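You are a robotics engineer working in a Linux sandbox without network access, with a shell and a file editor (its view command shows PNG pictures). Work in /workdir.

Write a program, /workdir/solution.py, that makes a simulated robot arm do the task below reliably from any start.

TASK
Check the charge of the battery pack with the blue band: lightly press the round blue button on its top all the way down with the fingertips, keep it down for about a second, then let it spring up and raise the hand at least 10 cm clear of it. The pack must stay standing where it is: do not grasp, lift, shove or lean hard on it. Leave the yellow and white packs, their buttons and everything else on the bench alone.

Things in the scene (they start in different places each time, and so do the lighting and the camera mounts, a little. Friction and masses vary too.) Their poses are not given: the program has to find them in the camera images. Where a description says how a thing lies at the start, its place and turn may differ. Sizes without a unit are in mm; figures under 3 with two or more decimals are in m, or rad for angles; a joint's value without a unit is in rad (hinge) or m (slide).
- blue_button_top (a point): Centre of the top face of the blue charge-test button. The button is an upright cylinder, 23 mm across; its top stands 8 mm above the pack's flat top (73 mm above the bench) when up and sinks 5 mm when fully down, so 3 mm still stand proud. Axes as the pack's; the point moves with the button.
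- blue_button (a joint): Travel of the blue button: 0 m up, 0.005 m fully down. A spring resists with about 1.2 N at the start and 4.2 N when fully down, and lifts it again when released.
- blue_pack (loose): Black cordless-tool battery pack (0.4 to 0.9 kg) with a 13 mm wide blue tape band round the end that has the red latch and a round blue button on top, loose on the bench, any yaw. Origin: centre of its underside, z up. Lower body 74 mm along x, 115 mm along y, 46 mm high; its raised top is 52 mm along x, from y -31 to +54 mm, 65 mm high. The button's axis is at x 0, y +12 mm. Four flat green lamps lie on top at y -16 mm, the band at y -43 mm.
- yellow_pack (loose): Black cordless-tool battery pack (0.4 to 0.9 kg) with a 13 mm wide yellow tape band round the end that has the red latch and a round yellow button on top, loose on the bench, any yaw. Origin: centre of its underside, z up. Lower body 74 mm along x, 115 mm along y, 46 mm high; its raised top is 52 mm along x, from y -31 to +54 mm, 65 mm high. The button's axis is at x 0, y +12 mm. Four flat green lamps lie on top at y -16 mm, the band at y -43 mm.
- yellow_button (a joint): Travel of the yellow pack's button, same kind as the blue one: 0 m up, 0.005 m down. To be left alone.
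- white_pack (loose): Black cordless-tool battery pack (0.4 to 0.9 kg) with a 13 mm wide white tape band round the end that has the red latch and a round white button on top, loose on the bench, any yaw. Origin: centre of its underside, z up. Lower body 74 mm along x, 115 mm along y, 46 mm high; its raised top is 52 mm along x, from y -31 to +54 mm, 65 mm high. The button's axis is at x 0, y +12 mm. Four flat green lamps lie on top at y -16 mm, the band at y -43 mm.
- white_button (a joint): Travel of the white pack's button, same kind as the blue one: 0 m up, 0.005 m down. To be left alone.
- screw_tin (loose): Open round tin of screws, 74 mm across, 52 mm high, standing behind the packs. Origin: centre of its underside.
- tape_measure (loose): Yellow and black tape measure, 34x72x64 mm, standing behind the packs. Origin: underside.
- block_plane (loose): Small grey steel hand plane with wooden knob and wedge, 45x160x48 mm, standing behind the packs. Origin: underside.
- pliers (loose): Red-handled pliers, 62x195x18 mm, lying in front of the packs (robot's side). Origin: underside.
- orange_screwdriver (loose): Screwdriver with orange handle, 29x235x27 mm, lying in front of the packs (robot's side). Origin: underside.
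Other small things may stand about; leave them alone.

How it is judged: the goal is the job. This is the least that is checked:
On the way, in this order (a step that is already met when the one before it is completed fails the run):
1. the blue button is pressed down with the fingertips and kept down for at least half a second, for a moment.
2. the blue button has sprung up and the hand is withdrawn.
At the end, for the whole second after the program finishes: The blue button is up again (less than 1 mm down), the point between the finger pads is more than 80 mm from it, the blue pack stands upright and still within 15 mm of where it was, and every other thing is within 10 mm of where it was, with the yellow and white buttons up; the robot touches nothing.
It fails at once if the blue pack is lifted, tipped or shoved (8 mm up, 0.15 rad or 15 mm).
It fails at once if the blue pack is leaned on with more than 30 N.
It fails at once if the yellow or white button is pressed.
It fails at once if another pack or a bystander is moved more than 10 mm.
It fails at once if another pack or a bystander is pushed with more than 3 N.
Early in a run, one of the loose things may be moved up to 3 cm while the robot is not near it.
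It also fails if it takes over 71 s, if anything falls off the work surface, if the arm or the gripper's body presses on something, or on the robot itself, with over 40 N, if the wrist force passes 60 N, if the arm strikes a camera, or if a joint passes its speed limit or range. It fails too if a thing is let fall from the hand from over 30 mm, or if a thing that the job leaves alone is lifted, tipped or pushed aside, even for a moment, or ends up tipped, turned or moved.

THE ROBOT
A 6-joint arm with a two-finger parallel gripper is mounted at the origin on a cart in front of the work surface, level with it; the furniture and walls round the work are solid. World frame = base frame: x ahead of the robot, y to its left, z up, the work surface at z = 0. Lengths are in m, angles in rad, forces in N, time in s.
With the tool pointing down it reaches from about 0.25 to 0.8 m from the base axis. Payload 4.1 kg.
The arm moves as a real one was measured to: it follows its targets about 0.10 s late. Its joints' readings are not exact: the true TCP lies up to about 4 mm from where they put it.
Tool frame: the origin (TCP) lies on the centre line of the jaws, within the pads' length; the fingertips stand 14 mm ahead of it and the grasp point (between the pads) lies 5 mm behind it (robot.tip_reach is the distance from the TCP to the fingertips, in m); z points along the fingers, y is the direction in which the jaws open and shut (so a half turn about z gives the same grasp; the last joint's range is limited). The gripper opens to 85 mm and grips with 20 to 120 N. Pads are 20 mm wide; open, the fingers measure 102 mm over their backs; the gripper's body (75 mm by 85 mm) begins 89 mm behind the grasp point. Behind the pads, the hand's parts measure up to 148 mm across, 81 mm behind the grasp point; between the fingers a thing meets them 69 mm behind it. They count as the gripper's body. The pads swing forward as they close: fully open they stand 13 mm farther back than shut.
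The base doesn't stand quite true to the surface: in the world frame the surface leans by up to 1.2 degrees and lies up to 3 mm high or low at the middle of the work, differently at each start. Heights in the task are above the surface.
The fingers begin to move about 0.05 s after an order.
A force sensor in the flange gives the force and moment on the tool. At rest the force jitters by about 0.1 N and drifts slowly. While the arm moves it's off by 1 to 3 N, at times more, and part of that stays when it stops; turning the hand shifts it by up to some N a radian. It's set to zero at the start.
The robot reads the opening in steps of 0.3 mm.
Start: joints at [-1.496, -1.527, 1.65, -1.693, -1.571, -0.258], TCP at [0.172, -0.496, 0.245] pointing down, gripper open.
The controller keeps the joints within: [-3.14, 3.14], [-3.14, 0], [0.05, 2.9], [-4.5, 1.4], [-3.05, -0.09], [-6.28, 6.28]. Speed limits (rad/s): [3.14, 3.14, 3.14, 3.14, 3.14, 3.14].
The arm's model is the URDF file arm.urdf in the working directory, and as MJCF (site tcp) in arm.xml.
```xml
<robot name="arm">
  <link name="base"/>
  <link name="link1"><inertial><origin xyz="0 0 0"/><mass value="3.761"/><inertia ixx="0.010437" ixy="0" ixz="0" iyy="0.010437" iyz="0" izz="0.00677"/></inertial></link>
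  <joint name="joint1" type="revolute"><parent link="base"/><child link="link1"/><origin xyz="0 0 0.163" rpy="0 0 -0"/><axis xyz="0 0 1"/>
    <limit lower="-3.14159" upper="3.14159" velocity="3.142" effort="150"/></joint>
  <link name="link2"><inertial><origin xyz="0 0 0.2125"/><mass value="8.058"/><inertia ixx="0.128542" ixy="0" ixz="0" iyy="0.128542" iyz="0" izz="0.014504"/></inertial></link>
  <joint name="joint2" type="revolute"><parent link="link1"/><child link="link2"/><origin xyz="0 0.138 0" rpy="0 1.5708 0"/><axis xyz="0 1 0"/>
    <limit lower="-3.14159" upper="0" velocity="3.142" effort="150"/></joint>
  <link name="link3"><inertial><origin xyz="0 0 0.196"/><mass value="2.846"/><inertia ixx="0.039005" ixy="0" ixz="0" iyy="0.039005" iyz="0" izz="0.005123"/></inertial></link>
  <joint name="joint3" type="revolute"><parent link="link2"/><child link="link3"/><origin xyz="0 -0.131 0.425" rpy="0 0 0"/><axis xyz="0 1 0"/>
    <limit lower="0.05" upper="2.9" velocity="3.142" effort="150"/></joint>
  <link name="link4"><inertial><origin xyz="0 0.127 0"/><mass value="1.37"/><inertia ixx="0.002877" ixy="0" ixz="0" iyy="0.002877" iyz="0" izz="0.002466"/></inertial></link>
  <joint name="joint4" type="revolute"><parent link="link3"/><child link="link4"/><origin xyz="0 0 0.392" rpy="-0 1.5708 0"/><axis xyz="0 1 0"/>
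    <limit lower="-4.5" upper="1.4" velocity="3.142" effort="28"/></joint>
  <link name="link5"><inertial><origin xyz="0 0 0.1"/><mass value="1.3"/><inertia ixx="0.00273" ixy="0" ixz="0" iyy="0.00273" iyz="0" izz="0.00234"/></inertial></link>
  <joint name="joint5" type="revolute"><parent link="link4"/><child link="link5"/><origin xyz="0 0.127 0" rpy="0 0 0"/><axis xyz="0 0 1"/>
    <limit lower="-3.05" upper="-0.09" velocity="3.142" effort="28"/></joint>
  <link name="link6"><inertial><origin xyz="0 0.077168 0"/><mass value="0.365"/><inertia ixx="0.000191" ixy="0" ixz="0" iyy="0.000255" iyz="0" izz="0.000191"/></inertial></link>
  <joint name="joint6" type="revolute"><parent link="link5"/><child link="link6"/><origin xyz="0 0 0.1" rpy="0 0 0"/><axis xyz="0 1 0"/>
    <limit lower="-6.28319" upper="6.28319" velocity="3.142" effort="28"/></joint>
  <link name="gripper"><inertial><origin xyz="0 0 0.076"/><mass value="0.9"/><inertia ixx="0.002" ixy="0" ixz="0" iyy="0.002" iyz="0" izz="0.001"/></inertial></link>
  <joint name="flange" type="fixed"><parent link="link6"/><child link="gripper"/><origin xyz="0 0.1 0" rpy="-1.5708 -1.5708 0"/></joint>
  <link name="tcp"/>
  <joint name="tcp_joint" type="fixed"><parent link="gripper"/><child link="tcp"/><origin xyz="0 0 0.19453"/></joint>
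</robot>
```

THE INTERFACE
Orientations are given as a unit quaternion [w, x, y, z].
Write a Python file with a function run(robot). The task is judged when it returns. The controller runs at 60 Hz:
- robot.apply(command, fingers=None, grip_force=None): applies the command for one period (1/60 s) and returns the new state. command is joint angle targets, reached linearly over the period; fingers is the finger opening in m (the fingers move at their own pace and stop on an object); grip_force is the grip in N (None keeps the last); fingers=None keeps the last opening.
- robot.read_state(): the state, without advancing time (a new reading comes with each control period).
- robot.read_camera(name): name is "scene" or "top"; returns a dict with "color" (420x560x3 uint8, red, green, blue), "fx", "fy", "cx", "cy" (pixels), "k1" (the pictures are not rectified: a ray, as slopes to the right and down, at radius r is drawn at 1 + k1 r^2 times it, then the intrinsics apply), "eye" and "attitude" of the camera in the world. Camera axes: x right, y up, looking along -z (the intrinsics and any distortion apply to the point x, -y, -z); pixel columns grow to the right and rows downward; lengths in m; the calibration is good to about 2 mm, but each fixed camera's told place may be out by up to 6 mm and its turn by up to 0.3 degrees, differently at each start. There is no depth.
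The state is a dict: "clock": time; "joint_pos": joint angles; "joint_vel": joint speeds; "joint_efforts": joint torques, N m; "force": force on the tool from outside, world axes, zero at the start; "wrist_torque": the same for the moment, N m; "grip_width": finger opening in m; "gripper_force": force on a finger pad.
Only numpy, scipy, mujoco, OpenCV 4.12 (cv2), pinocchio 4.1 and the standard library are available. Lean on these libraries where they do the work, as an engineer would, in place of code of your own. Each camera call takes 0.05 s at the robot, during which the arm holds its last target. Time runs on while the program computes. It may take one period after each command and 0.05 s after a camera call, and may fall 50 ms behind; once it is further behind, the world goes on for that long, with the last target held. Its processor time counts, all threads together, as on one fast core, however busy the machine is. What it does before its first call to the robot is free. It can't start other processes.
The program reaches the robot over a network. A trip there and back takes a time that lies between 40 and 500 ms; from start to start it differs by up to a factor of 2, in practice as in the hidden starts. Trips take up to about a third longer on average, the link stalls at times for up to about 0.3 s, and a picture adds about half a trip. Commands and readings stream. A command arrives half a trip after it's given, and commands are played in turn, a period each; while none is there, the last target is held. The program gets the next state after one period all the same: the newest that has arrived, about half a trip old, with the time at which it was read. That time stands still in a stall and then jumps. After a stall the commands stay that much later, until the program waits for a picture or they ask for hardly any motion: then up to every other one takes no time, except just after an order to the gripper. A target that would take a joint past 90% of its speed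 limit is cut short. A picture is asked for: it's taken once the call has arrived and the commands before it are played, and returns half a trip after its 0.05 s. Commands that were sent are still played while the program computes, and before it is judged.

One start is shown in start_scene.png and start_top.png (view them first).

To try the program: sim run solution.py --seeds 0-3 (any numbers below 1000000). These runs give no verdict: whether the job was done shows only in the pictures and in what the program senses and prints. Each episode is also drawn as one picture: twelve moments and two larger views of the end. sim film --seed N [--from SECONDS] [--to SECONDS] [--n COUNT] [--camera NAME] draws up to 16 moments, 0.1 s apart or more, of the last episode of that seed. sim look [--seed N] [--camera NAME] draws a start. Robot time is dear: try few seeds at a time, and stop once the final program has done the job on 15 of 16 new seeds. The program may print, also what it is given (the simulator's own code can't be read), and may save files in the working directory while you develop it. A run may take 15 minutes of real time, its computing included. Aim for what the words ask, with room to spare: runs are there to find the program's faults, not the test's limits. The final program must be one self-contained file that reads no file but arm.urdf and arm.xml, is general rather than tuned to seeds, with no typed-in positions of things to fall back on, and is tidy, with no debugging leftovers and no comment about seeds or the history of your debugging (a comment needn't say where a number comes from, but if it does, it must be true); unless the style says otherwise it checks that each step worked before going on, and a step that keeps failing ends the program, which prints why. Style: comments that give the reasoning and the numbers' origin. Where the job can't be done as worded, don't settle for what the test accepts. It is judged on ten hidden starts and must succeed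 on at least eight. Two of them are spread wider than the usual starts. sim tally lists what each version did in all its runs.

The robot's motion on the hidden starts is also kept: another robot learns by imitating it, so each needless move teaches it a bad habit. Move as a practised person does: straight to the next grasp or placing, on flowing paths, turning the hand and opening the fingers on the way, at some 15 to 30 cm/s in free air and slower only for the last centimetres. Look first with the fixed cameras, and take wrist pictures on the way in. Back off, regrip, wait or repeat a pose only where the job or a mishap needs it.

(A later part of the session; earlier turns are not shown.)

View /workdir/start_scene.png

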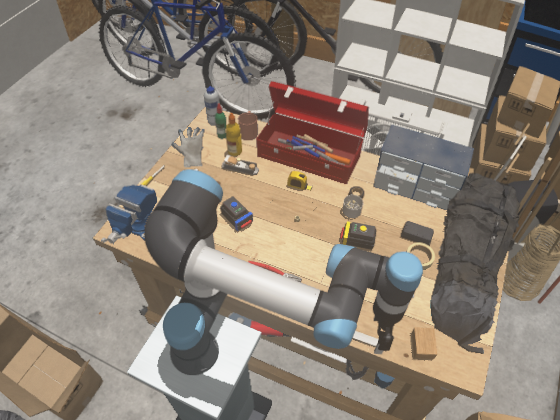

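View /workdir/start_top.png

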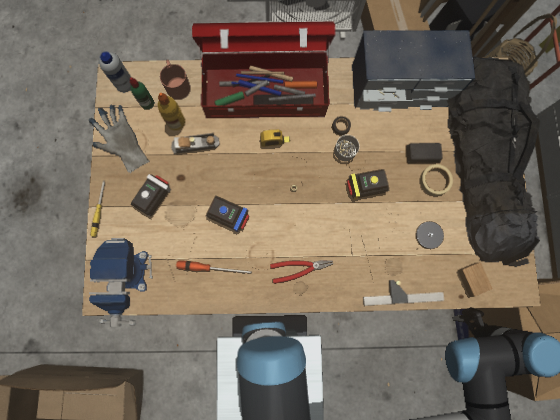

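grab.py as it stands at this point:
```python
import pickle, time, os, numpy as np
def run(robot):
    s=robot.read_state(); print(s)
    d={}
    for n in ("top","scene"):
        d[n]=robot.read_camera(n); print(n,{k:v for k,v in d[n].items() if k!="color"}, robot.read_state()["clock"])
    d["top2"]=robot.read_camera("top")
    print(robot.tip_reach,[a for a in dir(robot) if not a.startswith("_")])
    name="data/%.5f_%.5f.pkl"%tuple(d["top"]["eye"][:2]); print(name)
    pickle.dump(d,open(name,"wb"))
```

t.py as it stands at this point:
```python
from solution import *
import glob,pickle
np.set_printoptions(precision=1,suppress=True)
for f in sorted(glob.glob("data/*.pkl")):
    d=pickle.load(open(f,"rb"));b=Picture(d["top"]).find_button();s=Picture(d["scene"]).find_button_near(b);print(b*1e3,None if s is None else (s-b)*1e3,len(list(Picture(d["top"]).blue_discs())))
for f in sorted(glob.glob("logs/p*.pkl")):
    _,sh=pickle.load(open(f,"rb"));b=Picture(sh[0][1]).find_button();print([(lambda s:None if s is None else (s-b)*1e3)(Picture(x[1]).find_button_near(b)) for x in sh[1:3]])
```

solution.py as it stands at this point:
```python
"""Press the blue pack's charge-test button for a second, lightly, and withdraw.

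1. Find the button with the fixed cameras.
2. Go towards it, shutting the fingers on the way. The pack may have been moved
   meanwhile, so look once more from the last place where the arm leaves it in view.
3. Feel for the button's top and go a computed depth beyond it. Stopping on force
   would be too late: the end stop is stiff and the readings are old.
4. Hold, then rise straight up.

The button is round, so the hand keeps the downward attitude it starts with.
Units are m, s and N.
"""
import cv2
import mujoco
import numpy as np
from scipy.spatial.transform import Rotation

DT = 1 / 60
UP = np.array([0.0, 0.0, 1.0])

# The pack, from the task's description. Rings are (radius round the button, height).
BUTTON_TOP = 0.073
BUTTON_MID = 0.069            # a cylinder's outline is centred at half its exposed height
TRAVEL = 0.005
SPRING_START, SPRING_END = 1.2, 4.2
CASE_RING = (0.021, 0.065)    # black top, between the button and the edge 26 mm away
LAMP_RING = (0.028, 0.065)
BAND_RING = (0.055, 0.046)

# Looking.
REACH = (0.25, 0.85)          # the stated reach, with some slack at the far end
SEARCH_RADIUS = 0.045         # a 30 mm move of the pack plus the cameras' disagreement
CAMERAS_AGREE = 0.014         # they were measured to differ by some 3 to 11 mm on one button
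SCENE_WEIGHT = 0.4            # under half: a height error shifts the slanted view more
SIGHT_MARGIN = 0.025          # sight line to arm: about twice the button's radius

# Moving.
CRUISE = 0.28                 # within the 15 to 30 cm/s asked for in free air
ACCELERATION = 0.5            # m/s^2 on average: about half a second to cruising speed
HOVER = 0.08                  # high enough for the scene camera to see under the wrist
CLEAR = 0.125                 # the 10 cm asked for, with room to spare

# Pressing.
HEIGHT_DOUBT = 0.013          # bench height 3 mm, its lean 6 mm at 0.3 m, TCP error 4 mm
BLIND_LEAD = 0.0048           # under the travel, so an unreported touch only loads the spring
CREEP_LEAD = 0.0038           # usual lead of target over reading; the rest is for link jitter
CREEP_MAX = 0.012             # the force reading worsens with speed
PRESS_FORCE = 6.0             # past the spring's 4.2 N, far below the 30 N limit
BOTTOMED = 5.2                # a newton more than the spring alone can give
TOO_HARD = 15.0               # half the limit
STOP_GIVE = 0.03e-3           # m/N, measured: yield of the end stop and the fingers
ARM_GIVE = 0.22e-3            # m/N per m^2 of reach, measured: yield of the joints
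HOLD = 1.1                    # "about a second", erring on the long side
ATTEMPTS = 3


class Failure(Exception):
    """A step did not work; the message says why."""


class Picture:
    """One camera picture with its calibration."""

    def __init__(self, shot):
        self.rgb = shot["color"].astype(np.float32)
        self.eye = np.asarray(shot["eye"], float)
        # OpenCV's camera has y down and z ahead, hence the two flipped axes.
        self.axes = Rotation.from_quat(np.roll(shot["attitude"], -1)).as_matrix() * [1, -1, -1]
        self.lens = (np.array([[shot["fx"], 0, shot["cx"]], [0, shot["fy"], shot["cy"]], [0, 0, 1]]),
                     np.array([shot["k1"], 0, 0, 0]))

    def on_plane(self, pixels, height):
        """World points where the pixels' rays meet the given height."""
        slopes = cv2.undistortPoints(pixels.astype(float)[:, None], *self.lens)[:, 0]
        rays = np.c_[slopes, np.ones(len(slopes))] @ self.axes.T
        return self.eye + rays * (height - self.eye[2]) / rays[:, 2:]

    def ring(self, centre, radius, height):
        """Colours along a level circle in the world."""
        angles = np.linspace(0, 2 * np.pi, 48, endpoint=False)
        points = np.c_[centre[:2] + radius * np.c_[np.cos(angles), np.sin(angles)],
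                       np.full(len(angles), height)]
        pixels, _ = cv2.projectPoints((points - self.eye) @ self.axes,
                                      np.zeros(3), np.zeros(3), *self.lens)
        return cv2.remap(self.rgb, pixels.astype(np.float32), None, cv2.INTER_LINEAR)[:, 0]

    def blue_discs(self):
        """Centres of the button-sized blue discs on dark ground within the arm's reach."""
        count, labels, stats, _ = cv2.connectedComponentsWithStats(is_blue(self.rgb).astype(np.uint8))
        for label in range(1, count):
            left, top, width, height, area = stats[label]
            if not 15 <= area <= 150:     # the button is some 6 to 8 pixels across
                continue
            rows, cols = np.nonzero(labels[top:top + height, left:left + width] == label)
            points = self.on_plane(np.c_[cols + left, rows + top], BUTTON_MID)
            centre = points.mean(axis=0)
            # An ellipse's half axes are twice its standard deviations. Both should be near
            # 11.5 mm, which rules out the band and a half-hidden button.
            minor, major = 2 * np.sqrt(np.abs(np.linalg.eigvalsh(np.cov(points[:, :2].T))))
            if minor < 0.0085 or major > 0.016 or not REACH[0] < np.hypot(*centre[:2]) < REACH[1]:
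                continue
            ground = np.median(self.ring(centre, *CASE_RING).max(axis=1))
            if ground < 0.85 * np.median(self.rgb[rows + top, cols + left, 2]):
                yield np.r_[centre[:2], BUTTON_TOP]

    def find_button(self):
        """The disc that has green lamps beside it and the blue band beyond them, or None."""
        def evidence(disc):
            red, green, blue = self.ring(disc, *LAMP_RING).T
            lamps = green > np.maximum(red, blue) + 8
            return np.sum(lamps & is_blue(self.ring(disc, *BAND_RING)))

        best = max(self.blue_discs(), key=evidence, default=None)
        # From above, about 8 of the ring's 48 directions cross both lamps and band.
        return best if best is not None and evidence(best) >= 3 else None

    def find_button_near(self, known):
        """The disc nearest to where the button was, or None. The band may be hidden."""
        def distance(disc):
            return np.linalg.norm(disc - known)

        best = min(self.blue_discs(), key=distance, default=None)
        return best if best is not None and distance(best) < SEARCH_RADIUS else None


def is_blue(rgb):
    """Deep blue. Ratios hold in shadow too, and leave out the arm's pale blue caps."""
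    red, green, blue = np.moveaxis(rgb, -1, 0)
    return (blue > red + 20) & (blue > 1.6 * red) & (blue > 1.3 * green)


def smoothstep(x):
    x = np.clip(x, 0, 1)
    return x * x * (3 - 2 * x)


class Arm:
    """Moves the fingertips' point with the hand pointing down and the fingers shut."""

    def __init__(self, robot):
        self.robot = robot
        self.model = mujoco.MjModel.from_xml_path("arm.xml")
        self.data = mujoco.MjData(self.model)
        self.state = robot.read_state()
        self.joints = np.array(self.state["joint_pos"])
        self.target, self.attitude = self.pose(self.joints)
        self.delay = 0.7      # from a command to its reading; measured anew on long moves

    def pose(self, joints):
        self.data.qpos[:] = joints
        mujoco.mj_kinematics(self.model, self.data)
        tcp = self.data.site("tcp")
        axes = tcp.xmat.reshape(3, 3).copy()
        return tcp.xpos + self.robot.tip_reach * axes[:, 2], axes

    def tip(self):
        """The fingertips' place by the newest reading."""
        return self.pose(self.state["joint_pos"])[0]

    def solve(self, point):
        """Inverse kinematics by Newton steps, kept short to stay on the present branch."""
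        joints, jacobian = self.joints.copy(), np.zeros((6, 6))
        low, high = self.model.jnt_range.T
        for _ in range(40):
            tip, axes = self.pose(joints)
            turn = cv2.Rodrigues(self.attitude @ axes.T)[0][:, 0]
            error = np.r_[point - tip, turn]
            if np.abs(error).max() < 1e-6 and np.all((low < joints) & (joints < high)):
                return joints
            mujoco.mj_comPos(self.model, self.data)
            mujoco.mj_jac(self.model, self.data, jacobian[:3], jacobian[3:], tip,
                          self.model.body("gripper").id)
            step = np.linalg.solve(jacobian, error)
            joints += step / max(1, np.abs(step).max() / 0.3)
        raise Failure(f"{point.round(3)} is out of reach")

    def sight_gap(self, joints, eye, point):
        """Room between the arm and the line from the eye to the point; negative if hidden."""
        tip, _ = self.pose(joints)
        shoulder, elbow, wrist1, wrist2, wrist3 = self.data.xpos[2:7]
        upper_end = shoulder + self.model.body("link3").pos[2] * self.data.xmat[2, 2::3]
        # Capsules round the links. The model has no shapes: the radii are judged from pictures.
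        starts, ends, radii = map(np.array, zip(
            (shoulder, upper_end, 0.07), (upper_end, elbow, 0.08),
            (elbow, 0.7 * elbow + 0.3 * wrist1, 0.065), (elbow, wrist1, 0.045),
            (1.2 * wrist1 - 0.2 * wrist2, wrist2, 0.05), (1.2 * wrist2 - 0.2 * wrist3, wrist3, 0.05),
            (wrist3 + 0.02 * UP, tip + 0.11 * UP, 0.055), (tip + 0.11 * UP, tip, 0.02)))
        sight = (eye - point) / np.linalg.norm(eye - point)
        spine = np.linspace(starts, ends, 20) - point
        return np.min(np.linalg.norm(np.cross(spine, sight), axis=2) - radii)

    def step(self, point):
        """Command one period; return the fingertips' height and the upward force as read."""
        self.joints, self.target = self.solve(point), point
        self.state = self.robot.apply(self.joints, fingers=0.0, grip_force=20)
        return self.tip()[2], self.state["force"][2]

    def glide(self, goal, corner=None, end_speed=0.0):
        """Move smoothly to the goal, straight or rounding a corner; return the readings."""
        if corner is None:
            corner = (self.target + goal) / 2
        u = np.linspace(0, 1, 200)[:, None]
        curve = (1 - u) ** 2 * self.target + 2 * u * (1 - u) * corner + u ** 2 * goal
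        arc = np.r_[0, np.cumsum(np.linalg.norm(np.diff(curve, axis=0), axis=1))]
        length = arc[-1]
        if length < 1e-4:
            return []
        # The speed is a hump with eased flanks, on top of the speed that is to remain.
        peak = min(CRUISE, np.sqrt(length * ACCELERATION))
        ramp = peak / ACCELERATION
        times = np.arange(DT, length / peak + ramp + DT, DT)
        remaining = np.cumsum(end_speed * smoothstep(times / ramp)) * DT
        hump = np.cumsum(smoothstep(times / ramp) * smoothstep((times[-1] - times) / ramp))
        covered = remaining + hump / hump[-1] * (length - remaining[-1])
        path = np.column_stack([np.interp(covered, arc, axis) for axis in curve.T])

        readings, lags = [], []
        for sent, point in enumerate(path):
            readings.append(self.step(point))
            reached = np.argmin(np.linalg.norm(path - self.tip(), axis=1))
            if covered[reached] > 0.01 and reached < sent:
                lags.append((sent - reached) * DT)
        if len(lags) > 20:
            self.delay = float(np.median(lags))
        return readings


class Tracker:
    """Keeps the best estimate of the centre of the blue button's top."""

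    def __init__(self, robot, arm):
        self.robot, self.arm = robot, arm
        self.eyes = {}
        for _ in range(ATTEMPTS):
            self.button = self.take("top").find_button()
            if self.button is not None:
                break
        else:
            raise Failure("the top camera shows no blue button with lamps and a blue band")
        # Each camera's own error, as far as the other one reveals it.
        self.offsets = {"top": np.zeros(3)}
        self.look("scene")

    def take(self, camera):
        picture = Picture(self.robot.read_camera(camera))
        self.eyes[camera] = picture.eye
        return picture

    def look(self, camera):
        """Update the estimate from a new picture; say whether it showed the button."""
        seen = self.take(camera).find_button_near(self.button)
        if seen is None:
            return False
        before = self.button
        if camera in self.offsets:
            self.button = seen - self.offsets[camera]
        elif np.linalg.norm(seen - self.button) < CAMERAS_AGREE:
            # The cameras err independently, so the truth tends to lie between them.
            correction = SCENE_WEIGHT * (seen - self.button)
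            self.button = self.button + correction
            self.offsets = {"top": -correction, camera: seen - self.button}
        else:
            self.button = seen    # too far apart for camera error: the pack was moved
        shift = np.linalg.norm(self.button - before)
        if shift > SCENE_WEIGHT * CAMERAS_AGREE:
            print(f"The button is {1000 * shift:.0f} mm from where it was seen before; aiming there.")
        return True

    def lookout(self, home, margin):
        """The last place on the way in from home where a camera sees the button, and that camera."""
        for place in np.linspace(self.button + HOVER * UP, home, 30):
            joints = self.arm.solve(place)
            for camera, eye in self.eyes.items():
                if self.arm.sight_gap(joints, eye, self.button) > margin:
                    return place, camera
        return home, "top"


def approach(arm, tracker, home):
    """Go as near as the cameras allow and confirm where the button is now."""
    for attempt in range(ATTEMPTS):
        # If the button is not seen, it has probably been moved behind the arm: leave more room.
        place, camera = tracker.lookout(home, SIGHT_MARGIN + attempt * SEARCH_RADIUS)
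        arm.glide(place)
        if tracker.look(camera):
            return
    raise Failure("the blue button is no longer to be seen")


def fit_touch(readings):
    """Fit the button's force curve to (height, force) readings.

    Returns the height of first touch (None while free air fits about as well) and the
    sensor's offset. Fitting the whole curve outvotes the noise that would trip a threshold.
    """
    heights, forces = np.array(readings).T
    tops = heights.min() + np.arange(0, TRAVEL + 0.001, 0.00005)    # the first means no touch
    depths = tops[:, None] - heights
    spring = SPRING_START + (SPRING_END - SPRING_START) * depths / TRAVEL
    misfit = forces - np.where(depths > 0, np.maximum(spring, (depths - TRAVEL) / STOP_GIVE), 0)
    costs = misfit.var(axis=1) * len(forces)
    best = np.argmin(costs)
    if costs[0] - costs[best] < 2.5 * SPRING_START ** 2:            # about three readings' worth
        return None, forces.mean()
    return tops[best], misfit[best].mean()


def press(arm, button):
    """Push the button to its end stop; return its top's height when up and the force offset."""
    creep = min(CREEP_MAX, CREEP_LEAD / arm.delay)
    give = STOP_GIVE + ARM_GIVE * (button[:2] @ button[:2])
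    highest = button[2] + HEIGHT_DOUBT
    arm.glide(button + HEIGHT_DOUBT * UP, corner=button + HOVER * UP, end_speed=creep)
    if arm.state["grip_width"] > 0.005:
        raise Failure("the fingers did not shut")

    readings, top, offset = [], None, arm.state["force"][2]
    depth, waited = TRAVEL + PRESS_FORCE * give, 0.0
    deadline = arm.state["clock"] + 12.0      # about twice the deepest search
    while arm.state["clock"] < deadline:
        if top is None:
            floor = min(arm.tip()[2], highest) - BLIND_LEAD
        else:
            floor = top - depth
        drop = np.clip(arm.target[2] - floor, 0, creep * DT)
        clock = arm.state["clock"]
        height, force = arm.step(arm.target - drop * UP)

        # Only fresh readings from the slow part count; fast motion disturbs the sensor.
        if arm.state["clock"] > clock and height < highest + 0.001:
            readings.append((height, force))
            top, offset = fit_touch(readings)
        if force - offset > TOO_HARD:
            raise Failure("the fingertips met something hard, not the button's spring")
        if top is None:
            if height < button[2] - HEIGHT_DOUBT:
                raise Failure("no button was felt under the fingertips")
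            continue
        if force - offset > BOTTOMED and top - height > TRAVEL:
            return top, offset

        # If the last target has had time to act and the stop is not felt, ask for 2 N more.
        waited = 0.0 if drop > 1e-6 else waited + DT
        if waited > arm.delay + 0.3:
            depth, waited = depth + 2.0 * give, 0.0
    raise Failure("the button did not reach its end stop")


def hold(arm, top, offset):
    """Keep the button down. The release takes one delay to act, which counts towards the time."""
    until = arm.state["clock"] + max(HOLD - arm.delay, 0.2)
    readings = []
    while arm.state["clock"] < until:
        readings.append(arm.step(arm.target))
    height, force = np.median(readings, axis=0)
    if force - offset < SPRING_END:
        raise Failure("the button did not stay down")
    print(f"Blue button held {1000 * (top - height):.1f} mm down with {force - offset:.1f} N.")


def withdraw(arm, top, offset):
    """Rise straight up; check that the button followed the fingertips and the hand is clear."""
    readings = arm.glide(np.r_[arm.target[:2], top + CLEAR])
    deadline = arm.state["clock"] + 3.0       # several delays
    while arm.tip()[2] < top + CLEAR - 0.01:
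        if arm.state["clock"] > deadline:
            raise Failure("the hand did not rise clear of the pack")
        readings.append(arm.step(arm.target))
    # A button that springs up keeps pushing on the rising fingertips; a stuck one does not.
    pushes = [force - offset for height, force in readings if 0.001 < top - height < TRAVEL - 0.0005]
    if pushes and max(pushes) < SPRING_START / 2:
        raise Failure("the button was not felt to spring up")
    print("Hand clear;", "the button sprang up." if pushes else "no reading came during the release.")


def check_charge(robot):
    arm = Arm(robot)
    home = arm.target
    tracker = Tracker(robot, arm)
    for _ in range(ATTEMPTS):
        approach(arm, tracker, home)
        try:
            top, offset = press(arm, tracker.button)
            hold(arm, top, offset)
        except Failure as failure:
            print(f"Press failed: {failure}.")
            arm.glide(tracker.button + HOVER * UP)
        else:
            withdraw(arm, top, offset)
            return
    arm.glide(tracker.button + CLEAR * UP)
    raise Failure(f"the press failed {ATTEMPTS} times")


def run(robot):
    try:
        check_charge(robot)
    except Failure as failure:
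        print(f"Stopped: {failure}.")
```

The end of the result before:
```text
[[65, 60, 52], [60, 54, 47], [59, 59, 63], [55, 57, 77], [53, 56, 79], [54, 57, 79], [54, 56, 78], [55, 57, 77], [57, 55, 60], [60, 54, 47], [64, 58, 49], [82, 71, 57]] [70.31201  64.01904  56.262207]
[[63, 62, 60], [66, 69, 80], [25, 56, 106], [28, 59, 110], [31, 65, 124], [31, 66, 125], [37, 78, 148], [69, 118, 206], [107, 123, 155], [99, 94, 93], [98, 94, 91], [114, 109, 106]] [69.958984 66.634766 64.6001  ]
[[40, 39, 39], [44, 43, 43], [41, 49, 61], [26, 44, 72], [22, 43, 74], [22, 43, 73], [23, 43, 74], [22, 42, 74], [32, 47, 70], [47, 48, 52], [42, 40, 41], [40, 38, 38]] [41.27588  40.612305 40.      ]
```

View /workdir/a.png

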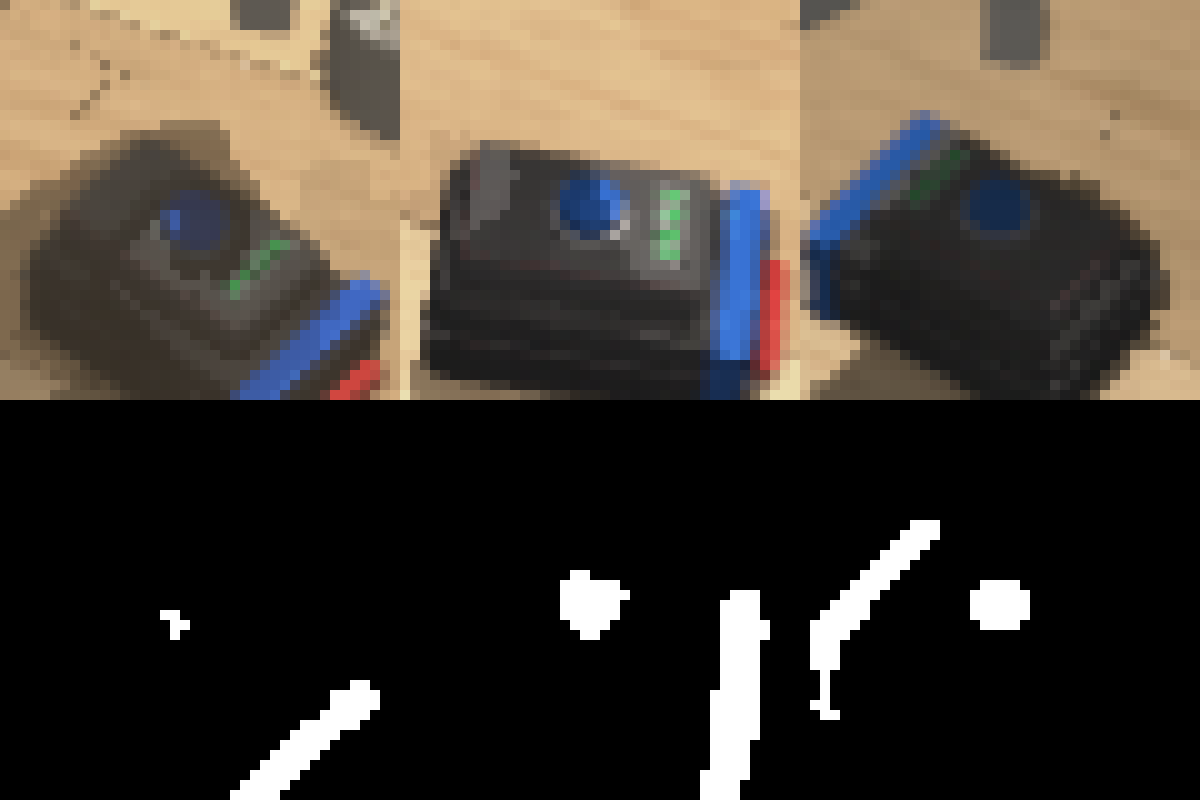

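```bash
cd /workdir; python3 - <<'E'
s=open("solution.py").read()
def rep(a,b):
    global s
    assert s.count(a)==1,a
    s=s.replace(a,b)
def between(a,b,new):
    global s
    i=s.index(a);j=s.index(b,i);s=s[:i]+new+s[j:]
rep("""        self.eye = np.asarray""","""        self.wood_brightness = np.percentile(self.rgb[::4, ::4, 0], 95)
        self.eye = np.asarray""")
rep("# Looking.\n","# Looking.\nBLUE_LEVELS = (1.2, 1.45, 1.8)  # the button's blueness runs from 1.4 in warm shadow to over 3\n")
between("    def blue_discs(self):","    def find_button(self):",'''    def blue_patches(self):
        """Pixels and blueness of each small blue patch, cut at several levels for the shadows."""
        blue = blueness(self.rgb)
        for level in BLUE_LEVELS:
            _, labels, stats, _ = cv2.connectedComponentsWithStats((blue > level).astype(np.uint8))
            areas = stats[:, cv2.CC_STAT_AREA]
            # The button is some 6 to 8 pixels across.
            for label in np.flatnonzero((areas >= 15) & (areas <= 120)):
                left, top, width, height, _ = stats[label]
                rows, cols = np.nonzero(labels[top:top + height, left:left + width] == label)
                yield np.c_[cols + left, rows + top], np.median(blue[rows + top, cols + left])

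    def blue_discs(self):
        """Centres of the button-sized blue discs on black ground within the arm's reach."""
        for pixels, blue in self.blue_patches():
            points = self.on_plane(pixels, BUTTON_MID)[:, :2]
            centre = points.mean(axis=0)
            if not REACH[0] < np.linalg.norm(centre) < REACH[1]:
                continue
            # An ellipse's half axes are twice its standard deviations. Both should be near
            # 11.5 mm, which rules out the band and a half-hidden button.
            minor, major = 2 * np.sqrt(np.abs(np.linalg.eigvalsh(np.cov(points.T))))
            if minor < 0.009 or major > 0.016:
                continue
            ground = np.median(self.ring(centre, *CASE_RING), axis=0)
            if ground[0] < 0.7 * self.wood_brightness and blue > 1.35 * blueness(ground):
                yield np.r_[centre, BUTTON_TOP]

''')
rep("""            red, green, blue = self.ring(disc, *LAMP_RING).T
            lamps = green > np.maximum(red, blue) + 8
            return np.sum(lamps & is_blue(self.ring(disc, *BAND_RING)))""","""            red, green, blue = self.ring(disc, *LAMP_RING).T
            lamps = green > 1.1 * np.maximum(red, blue)
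            return np.sum(lamps & (blueness(self.ring(disc, *BAND_RING)) > BLUE_LEVELS[0]))""")
between("def is_blue(rgb):","def smoothstep",'''def blueness(rgb):
    """Blue over the other two channels: about 1 for any grey. The 4 calms noise in the dark."""
    red, green, blue = np.moveaxis(rgb, -1, 0)
    return 2 * blue / (red + green + 4)


''')
rep('''        self.look("scene")
''','''        self.look("scene")        # a second opinion, if the arm is not in the way
''')
rep("""        seen = self.take(camera).find_button_near(self.button)
        if seen is None:
""","""        picture = self.take(camera)
        seen = picture.find_button_near(self.button)
        # With the button behind the arm, a visible scrap of the band could pass for it.
        if seen is None or self.arm.sight_gap(self.arm.joints, picture.eye, self.button) < 0.01:
""")
rep("""    misfit = forces - np.where(depths > 0, np.maximum(spring, (depths - TRAVEL) / STOP_GIVE), 0)""","""    misfit = forces - np.where(depths > 0, spring, 0)""")
rep("TOO_HARD = 15.0               # half the limit\n","")
rep("# past the spring's 4.2 N, far below the 30 N limit","# past the spring's 4.2 N; in practice it comes out a few N higher")
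rep("readings, top, offset = [], None, arm.state[\"force\"][2]","readings, top, offset = [], None, None")
between("        # Only fresh readings","        # If the last target","""        # Only fresh readings from the slow part count; fast motion disturbs the sensor.
        if arm.state["clock"] <= clock or height > highest + 0.001:
            continue
        if readings and force - offset > BOTTOMED:
            # It is the end stop only if most of the spring's travel was felt before it.
            if top is None or top - height < 0.7 * TRAVEL:
                raise Failure("the fingertips met something hard, not the button's spring")
            return top, offset
        readings.append((height, force))
        top, offset = fit_touch(readings)
        if top is None:
            if height < button[2] - HEIGHT_DOUBT:
                raise Failure("no button was felt under the fingertips")
            continue

""")
rep("else waited + DT","else waited + arm.state[\"clock\"] - clock")
open("solution.py","w").write(s)
E
cat > t3.py <<'E'
from solution import *
import glob,pickle,time
np.set_printoptions(precision=1,suppress=True)
sets=[]
for f in sorted(glob.glob("data/*.pkl")):
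    d=pickle.load(open(f,"rb"));sets.append([d["top"],d["scene"]])
for f in sorted(glob.glob("logs/*.pkl")): sets.append([x[1] for x in pickle.load(open(f,"rb"))[1][:3]])
rng=np.random.default_rng(0);bad=0;n=0;tm=0
for S in sets:
    t=time.process_time();b=Picture(S[0]).find_button();tm=max(tm,time.process_time()-t)
    print(b[:2]*1e3,"others",sum(np.linalg.norm(x-b)>.003 for x in Picture(S[0]).blue_discs()),[(lambda s:None if s is None else (s-b)[:2]*1e3)(Picture(x).find_button_near(b)) for x in S[1:]])
    for k in range(12):
        c=dict(S[0]);g=rng.uniform(.4,1.4)*rng.uniform(.85,1.15,3);c["color"]=np.clip(c["color"]*g+rng.normal(0,2,c["color"].shape),0,255).astype(np.uint8)
        a=Picture(c).find_button();n+=1
        if a is None or np.linalg.norm(a-b)>.0025: bad+=1;print("BAD",g*100,a)
print(bad,n,tm)
E
python3 t3.py; sed -n '/^def fit_touch/,/^def hold/p' solution.py
```

```text
[ 515.7 -182.7] others 0 [array([ 4.4, -5.5])]
[470.1 285.8] others 0 [None]
[543.3  28. ] others 0 [array([-0.5,  3.2])]
[ 583.6 -310.7] others 0 [array([2.3, 0. ])]
[ 436.7 -334.9] others 0 [None]
[508.7 324.3] others 0 [None]
[ 599.  -201.5] others 0 [array([-7.2, -0.1])]
[ 551.1 -290.2] others 0 [array([-0.2,  6.8])]
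[ 532.5 -165.6] others 0 [array([-5.2,  1.1])]
[562.4 344.3] others 0 [None]
[ 540.7 -236.9] others 0 [array([6.7, 2. ])]
BAD [107.3  96.1 122.9] None
[ 659.5 -231.7] others 0 [array([-2.9, -1.7])]
[672. 208.] others 1 [array([-0.1,  3.3])]
[ 622.6 -194. ] others 0 [array([ 7.2, -4.8])]
[543.3  28. ] others 0 [array([-0.5,  3.2]), array([-0.5,  3.2])]
BAD [51.8 41.  51. ] None
[ 583.6 -310.7] others 0 [array([2.3, 0. ]), array([ 0.7, -0.6])]
[ 436.7 -334.9] others 0 [None, array([0., 0.])]
[537.9 317.5] others 0 [None, array([-29.2,   6.5])]
[ 628.2 -208.4] others 0 [array([-7.2, -0.1]), array([-39.1,   7.2])]
[672. 208.] others 1 [array([-0.1,  3.3]), array([0., 0.])]
BAD [49.2 49.9 65.7] None
[ 578.7 -278.5] others 0 [array([-0.2,  6.8]), array([-31.4,  -6.6])]
[587.  361.5] others 0 [None, array([-24.6, -17.2])]
[ 532.5 -165.6] others 0 [array([-5.2,  1.1]), array([-5.2,  2. ])]
[ 622.6 -194. ] others 0 [array([ 7.2, -4.8]), array([ 7.2, -4.8])]
[ 436.7 -334.9] others 0 [None, array([-9.3,  5.9])]
3 300 0.01891916100000013
def fit_touch(readings):
    """Fit the button's force curve to (height, force) readings.

    Returns the height of first touch (None while free air fits about as well) and the
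    sensor's offset. Fitting the whole curve outvotes the noise that would trip a threshold.
    """
    heights, forces = np.array(readings).T
    tops = heights.min() + np.arange(0, TRAVEL + 0.001, 0.00005)    # the first means no touch
    depths = tops[:, None] - heights
    spring = SPRING_START + (SPRING_END - SPRING_START) * depths / TRAVEL
    misfit = forces - np.where(depths > 0, spring, 0)
    costs = misfit.var(axis=1) * len(forces)
    best = np.argmin(costs)
    if costs[0] - costs[best] < 2.5 * SPRING_START ** 2:            # about three readings' worth
        return None, forces.mean()
    return tops[best], misfit[best].mean()


def press(arm, button):
    """Push the button to its end stop; return its top's height when up and the force offset."""
    creep = min(CREEP_MAX, CREEP_LEAD / arm.delay)
    give = STOP_GIVE + ARM_GIVE * (button[:2] @ button[:2])
    highest = button[2] + HEIGHT_DOUBT
    arm.glide(button + HEIGHT_DOUBT * UP, corner=button + HOVER * UP, end_speed=creep)
    if arm.state["grip_width"] > 0.005:
        raise Failure("the fingers did not shut")

    readings, top, offset = [], None, None
    depth, waited = TRAVEL + PRESS_FORCE * give, 0.0
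    deadline = arm.state["clock"] + 12.0      # about twice the deepest search
    while arm.state["clock"] < deadline:
        if top is None:
            floor = min(arm.tip()[2], highest) - BLIND_LEAD
        else:
            floor = top - depth
        drop = np.clip(arm.target[2] - floor, 0, creep * DT)
        clock = arm.state["clock"]
        height, force = arm.step(arm.target - drop * UP)

        # Only fresh readings from the slow part count; fast motion disturbs the sensor.
        if arm.state["clock"] <= clock or height > highest + 0.001:
            continue
        if readings and force - offset > BOTTOMED:
            # It is the end stop only if most of the spring's travel was felt before it.
            if top is None or top - height < 0.7 * TRAVEL:
                raise Failure("the fingertips met something hard, not the button's spring")
            return top, offset
        readings.append((height, force))
        top, offset = fit_touch(readings)
        if top is None:
            if height < button[2] - HEIGHT_DOUBT:
                raise Failure("no button was felt under the fingertips")
            continue

        # If the last target has had time to act and the stop is not felt, ask for 2 N more.
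        waited = 0.0 if drop > 1e-6 else waited + arm.state["clock"] - clock
        if waited > arm.delay + 0.3:
            depth, waited = depth + 2.0 * give, 0.0
    raise Failure("the button did not reach its end stop")


def hold(arm, top, offset):
```

```bash
cd /workdir; python3 - <<'E'
s=open("solution.py").read()
a="""            lamps = green > 1.1 * np.maximum(red, blue)
"""
assert a in s
s=s.replace(a,"""            greenness = green / (red + blue + 4)
            lamps = greenness > 1.15 * np.median(greenness)   # relative, as the light may be tinted
""")
open("solution.py","w").write(s)
E
python3 t3.py | grep -E "BAD|^[0-9]"; sim run solution.py --seeds 100-107
```

```text
0 300 0.020012519999999978
seed 100: ran (11.96 s)
  peaks (forces smoothed over 0.04 s; joint_speed as a share of its limit): {'wrist_N': 8.99, 'joint_speed': 0.2}
  printed:
    Blue button held 5.2 mm down with 8.2 N.
    Hand clear; the button sprang up.
seed 101: ran (12.97 s)
  peaks (forces smoothed over 0.04 s; joint_speed as a share of its limit): {'wrist_N': 6.89, 'joint_speed': 0.18}
  printed:
    Blue button held 5.2 mm down with 6.5 N.
    Hand clear; the button sprang up.
seed 102: ran (13.5 s)
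  peaks (forces smoothed over 0.04 s; joint_speed as a share of its limit): {'wrist_N': 8.17, 'joint_speed': 0.21}
  printed:
    Blue button held 5.2 mm down with 7.5 N.
    Hand clear; the button sprang up.
seed 103: ran (12.64 s)
  peaks (forces smoothed over 0.04 s; joint_speed as a share of its limit): {'wrist_N': 9.28, 'joint_speed': 0.18}
  printed:
    The button is 18 mm from where it was seen before; aiming there.
    Blue button held 5.1 mm down with 8.0 N.
    Hand clear; the button sprang up.
seed 104: ran (13.93 s)
  peaks (forces smoothed over 0.04 s; joint_speed as a share of its limit): {'wrist_N': 7.4, 'joint_speed': 0.24}
  printed:
    Blue button held 5.2 mm down with 6.9 N.
    Hand clear; the button sprang up.
seed 105: ran (12.51 s)
  peaks (forces smoothed over 0.04 s; joint_speed as a share of its limit): {'wrist_N': 8.84, 'joint_speed': 0.2}
  printed:
    Blue button held 5.2 mm down with 8.0 N.
    Hand clear; the button sprang up.
seed 106: ran (13.7 s)
  peaks (forces smoothed over 0.04 s; joint_speed as a share of its limit): {'wrist_N': 8.6, 'joint_speed': 0.19}
  printed:
    Blue button held 5.1 mm down with 7.3 N.
    Hand clear; the button sprang up.
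seed 107: ran (15.74 s)
  peaks (forces smoothed over 0.04 s; joint_speed as a share of its limit): {'wrist_N': 7.68, 'joint_speed': 0.26}
  printed:
    Blue button held 5.1 mm down with 7.3 N.
    Hand clear; the button sprang up.
seed 100 drawn, picture: /workdir/pics/film_33_100.png
seed 101 drawn, picture: /workdir/pics/film_33_101.png
seed 102 drawn, picture: /workdir/pics/film_33_102.png
seed 103 drawn, picture: /workdir/pics/film_33_103.png
seed 104 drawn, picture: /workdir/pics/film_33_104.png
seed 105 drawn, picture: /workdir/pics/film_33_105.png
seed 106 drawn, picture: /workdir/pics/film_33_106.png
seed 107 drawn, picture: /workdir/pics/film_33_107.png
8 run
```

View /workdir/pics/film_33_103.png

```bash
cd /workdir; sim film --seed 103 --camera top --from 0 --to 3.5 --n 6; sim film --seed 103 --camera scene --from 4 --to 12 --n 6
```

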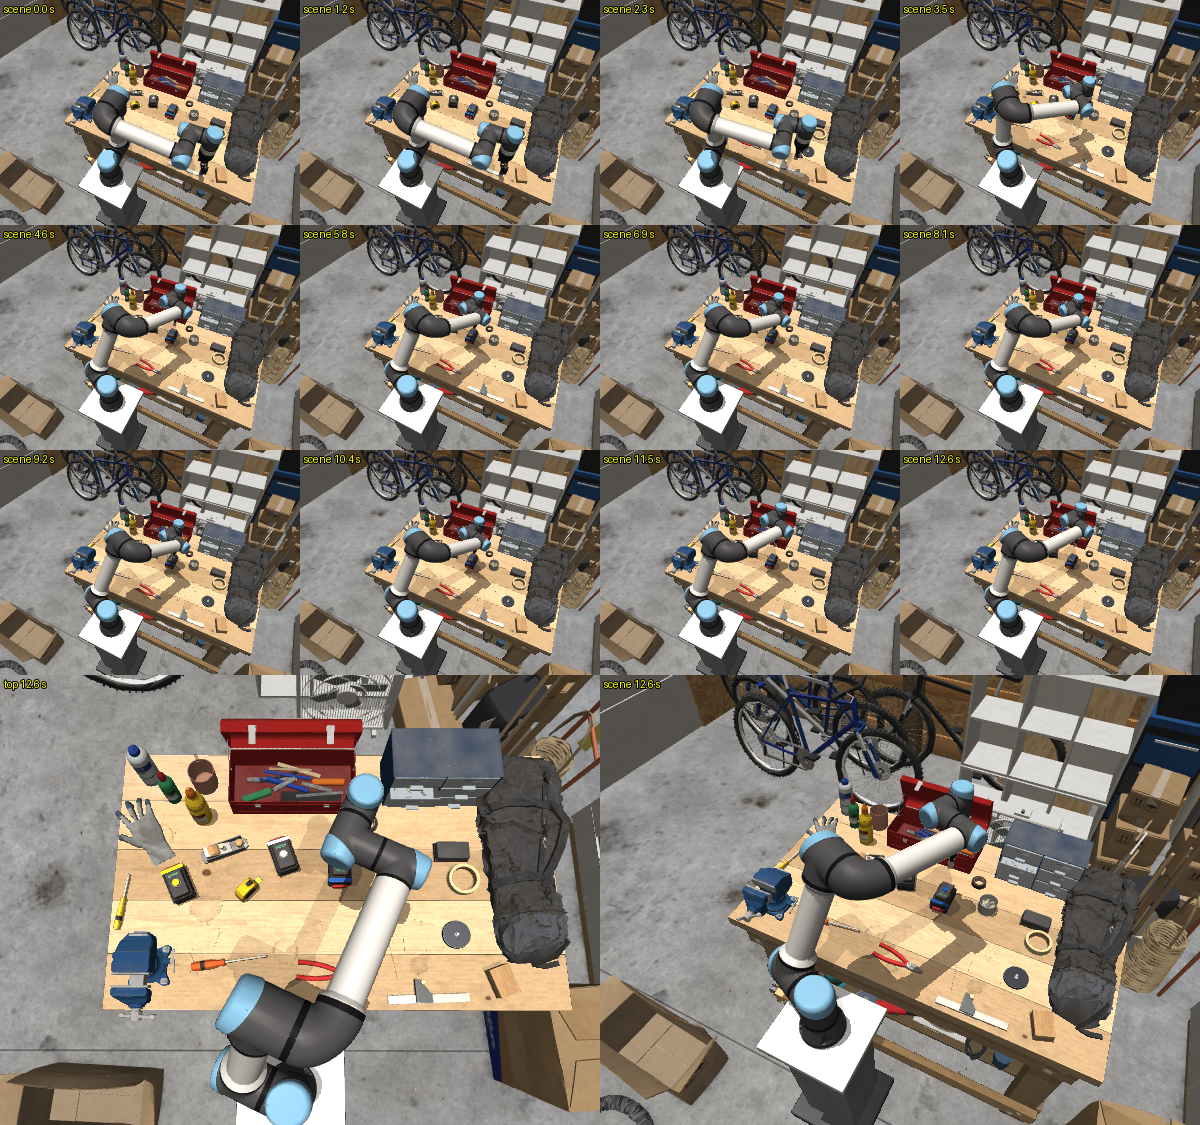

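```text
picture: /workdir/pics/part_1_103.png
picture: /workdir/pics/part_2_103.png
```

View /workdir/pics/part_1_103.png

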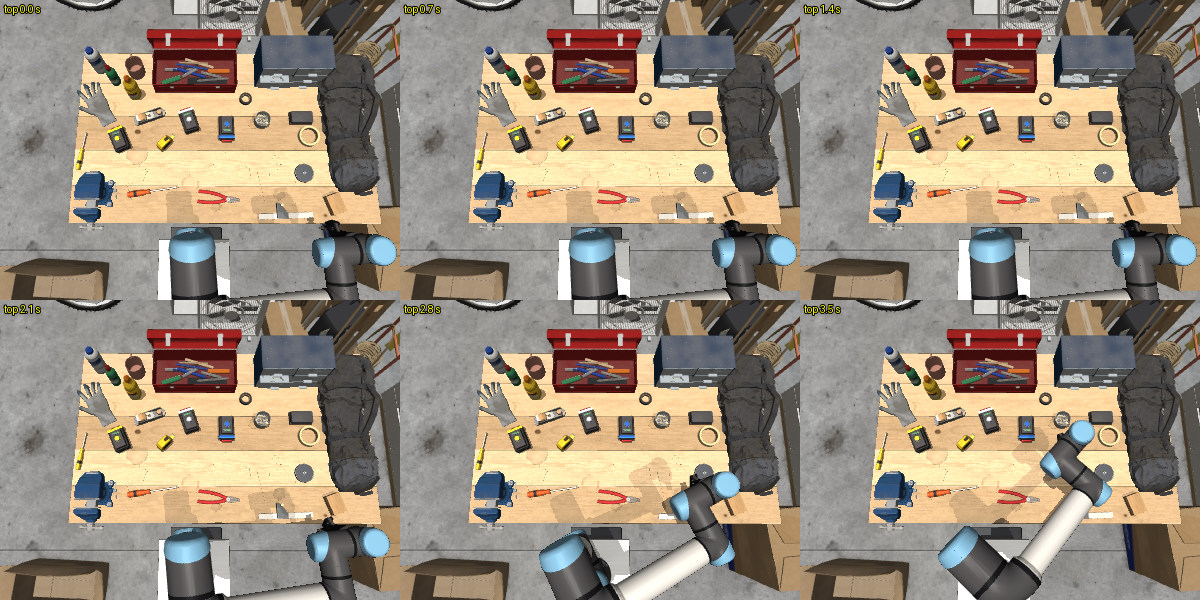

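```bash
cd /workdir; python3 - <<'E'
s=open("solution.py").read()
def rep(a,b):
    global s
    assert s.count(a)==1,a
    s=s.replace(a,b)
def between(a,b,new):
    global s
    i=s.index(a);j=s.index(b,i);s=s[:i]+new+s[j:]
between("SEARCH_RADIUS =","SCENE_WEIGHT =","""SEARCH_RADIUS = 0.045         # a 30 mm move of the pack, with slack for camera error
CAMERAS_DIFFER = 0.03         # at most: each may be out by 6 mm and 0.3 degrees at about 1.5 m
""")
between("    def blue_patches(self):","            points = self.on_plane(pixels",'''    def patches(self, measure, levels):
        """Pixels and value of each small patch where a colour measure passes one of the levels."""
        values = measure(self.rgb)
        for level in levels:
            _, labels, stats, _ = cv2.connectedComponentsWithStats((values > level).astype(np.uint8))
            areas = stats[:, cv2.CC_STAT_AREA]
            # A button is some 6 to 8 pixels across.
            for label in np.flatnonzero((areas >= 15) & (areas <= 120)):
                left, top, width, height, _ = stats[label]
                rows, cols = np.nonzero(labels[top:top + height, left:left + width] == label)
                yield np.c_[cols + left, rows + top], np.median(values[rows + top, cols + left])

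    def discs(self, measure, levels):
        """Centres of the patches that are button-sized discs on black ground, within reach."""
        for pixels, value in self.patches(measure, levels):
''')
rep('''and blue > 1.35 * blueness(ground):
                yield np.r_[centre, BUTTON_TOP]
''','''and value > 1.35 * measure(ground):
                yield np.r_[centre, BUTTON_TOP]

    def blue_discs(self):
        return list(self.discs(blueness, BLUE_LEVELS))

    def pale_discs(self):
        """The yellow and white buttons, which are about as bright as the wood."""
        return list(self.discs(paleness, [0.65 * self.wood_brightness]))
''')
between("    def find_button_near","def blueness",'''
def nearest(points, place, radius):
    """The point nearest to the place, or None if there is none within the radius."""
    near = [point for point in points if np.linalg.norm(point - place) < radius]
    return min(near, key=lambda point: np.linalg.norm(point - place), default=None)


def paleness(rgb):
    """High for both yellow and white."""
    return (rgb[..., 0] + rgb[..., 1]) / 2


''')
between("class Tracker:","    def lookout(",'''class Tracker:
    """Keeps the best estimate of the centre of the blue button's top."""

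    def __init__(self, robot, arm):
        self.robot, self.arm = robot, arm
        for _ in range(ATTEMPTS):
            top = Picture(robot.read_camera("top"))
            self.button = top.find_button()
            if self.button is not None:
                break
        else:
            raise Failure("the top camera shows no blue button with lamps and a blue band")
        self.eyes, self.errors = {"top": top.eye}, {"top": np.zeros(3)}

        # The cameras err independently, so the truth tends to lie between them. Without a
        # common point the scene camera's error is unknown, and it is not used.
        scene = Picture(robot.read_camera("scene"))
        difference = self.compare(top, scene)
        if difference is not None:
            self.eyes["scene"] = scene.eye
            self.errors = {"top": -SCENE_WEIGHT * difference, "scene": (1 - SCENE_WEIGHT) * difference}
            self.button = self.button - self.errors["top"]

    def in_view(self, picture, point):
        """Checked because, with a button behind the arm, a scrap of band could pass for it."""
        return self.arm.sight_gap(self.arm.joints, picture.eye, point) > 0.01

    def compare(self, top, scene):
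        """Scene's place minus top's for the button nearest the blue one that both see, or None."""
        pale = scene.pale_discs()
        ties = [(self.button, scene.blue_discs())] + [(disc, pale) for disc in top.pale_discs()]
        for disc, candidates in sorted(ties, key=lambda tie: np.linalg.norm(tie[0] - self.button)):
            match = nearest(candidates, disc, CAMERAS_DIFFER)
            if match is not None and self.in_view(scene, disc):
                return match - disc
        return None

    def look(self, camera):
        """Update the estimate from a new picture; say whether it showed the button."""
        picture = Picture(self.robot.read_camera(camera))
        discs = [disc - self.errors[camera] for disc in picture.blue_discs()]
        seen = nearest(discs, self.button, SEARCH_RADIUS)
        if seen is None or not self.in_view(picture, self.button):
            return False
        print(f"Last look ({camera}): button at {seen[:2].round(3)}, "
              f"{1000 * np.linalg.norm(seen - self.button):.0f} mm from where it was expected.")
        self.button = seen
        return True

''')
open("solution.py","w").write(s)
E
sim run grab.py --seeds 103 | tail -2; cat > t4.py <<'E'
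from solution import *
import glob,pickle,time
np.set_printoptions(precision=1,suppress=True,linewidth=200)
for f in sorted(glob.glob("data/*.pkl")):
    d=pickle.load(open(f,"rb"))
    class F:
        tip_reach=.014
        def read_state(s): return {"joint_pos":[-1.496, -1.527, 1.65, -1.693, -1.571, -0.258]}
        def read_camera(s,n): return d[n]
    a=Arm(F());t=time.process_time();T=Tracker(F(),a);t=time.process_time()-t;top,sc=Picture(d["top"]),Picture(d["scene"])
    o=[]
    for x,c in [(top.find_button(),sc.blue_discs())]+[(x,sc.pale_discs()) for x in top.pale_discs()]:
        m=nearest(c,x,.03);o.append("%s:%s"%((x[:2]*1e3).astype(int),None if m is None else (m-x)[:2]*1e3))
    print("%.3f"%t,-T.errors["top"][:2]/.4*1e3,*o)
E
python3 t4.py
```

```text
    data/0.25599_-0.02337.pkl
1 run
0.092 [ 4.4 -5.5] [ 515 -182]:[ 4.4 -5.5] [577 351]:None [551  -2]:[ 4.4 -3.4]
0.040 [-3.2 -1.7] [470 285]:None [678 155]:None [587  68]:[-3.2 -1.7] [ 517 -171]:[-0.6 -0.5]
0.030 [ -2.  -17.8] [ 675 -140]:[ -2.  -17.8] [698  38]:[ -1.3 -16.7] [605 369]:None
0.028 [-0.5  3.2] [543  27]:[-0.5  3.2] [767  90]:[-18.5  -7.1] [ 485 -257]:None [491 318]:None
0.027 [1.9 0.9] [ 583 -310]:[2.3 0. ] [582   0]:[1.9 0.9] [530 202]:None
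0.028 [-4.7  7.7] [ 436 -334]:None [ 802 -243]:None [751 101]:[-28.4  -5.7] [644 217]:[-5.3  8.1] [456 103]:[-4.7  7.7]
0.025 [11.7  0.3] [508 324]:None [ 564 -183]:[11.7  0.3] [559 -21]:None
0.024 [-7.2 -0.1] [ 599 -201]:[-7.2 -0.1] [632 241]:None [528 128]:[-4.   2.1]
0.025 [-5.9  6.4] [ 551 -290]:[-0.2  6.8] [624 -60]:[-5.9  6.4] [515 318]:None
0.029 [-5.2  1.1] [ 532 -165]:[-5.2  1.1] [762 120]:[-26.4 -12.8] [ 711 -225]:None [647 213]:[-1.7  3.8] [549  69]:[-4.   2.7]
0.026 [9.6 8.6] [562 344]:None [ 629 -230]:[7.2 6.3] [560 100]:[9.6 8.6]
0.029 [7.5 4.3] [ 540 -236]:[6.7 2. ] [628  39]:[7.5 4.3] [569 193]:[9.  4.7]
0.029 [-2.9 -1.7] [ 659 -231]:[-2.9 -1.7] [519 348]:None [498  86]:[-0.3  1.1]
0.030 [-0.1  3.3] [671 208]:[-0.1  3.3] [ 623 -115]:[3.9 2.9] [ 560 -356]:[6.4 2.4]
0.028 [ 7.2 -4.8] [ 622 -193]:[ 7.2 -4.8] [716 111]:None [ 701 -208]:None [632 195]:None [527  87]:[ 7.8 -2.8]
```

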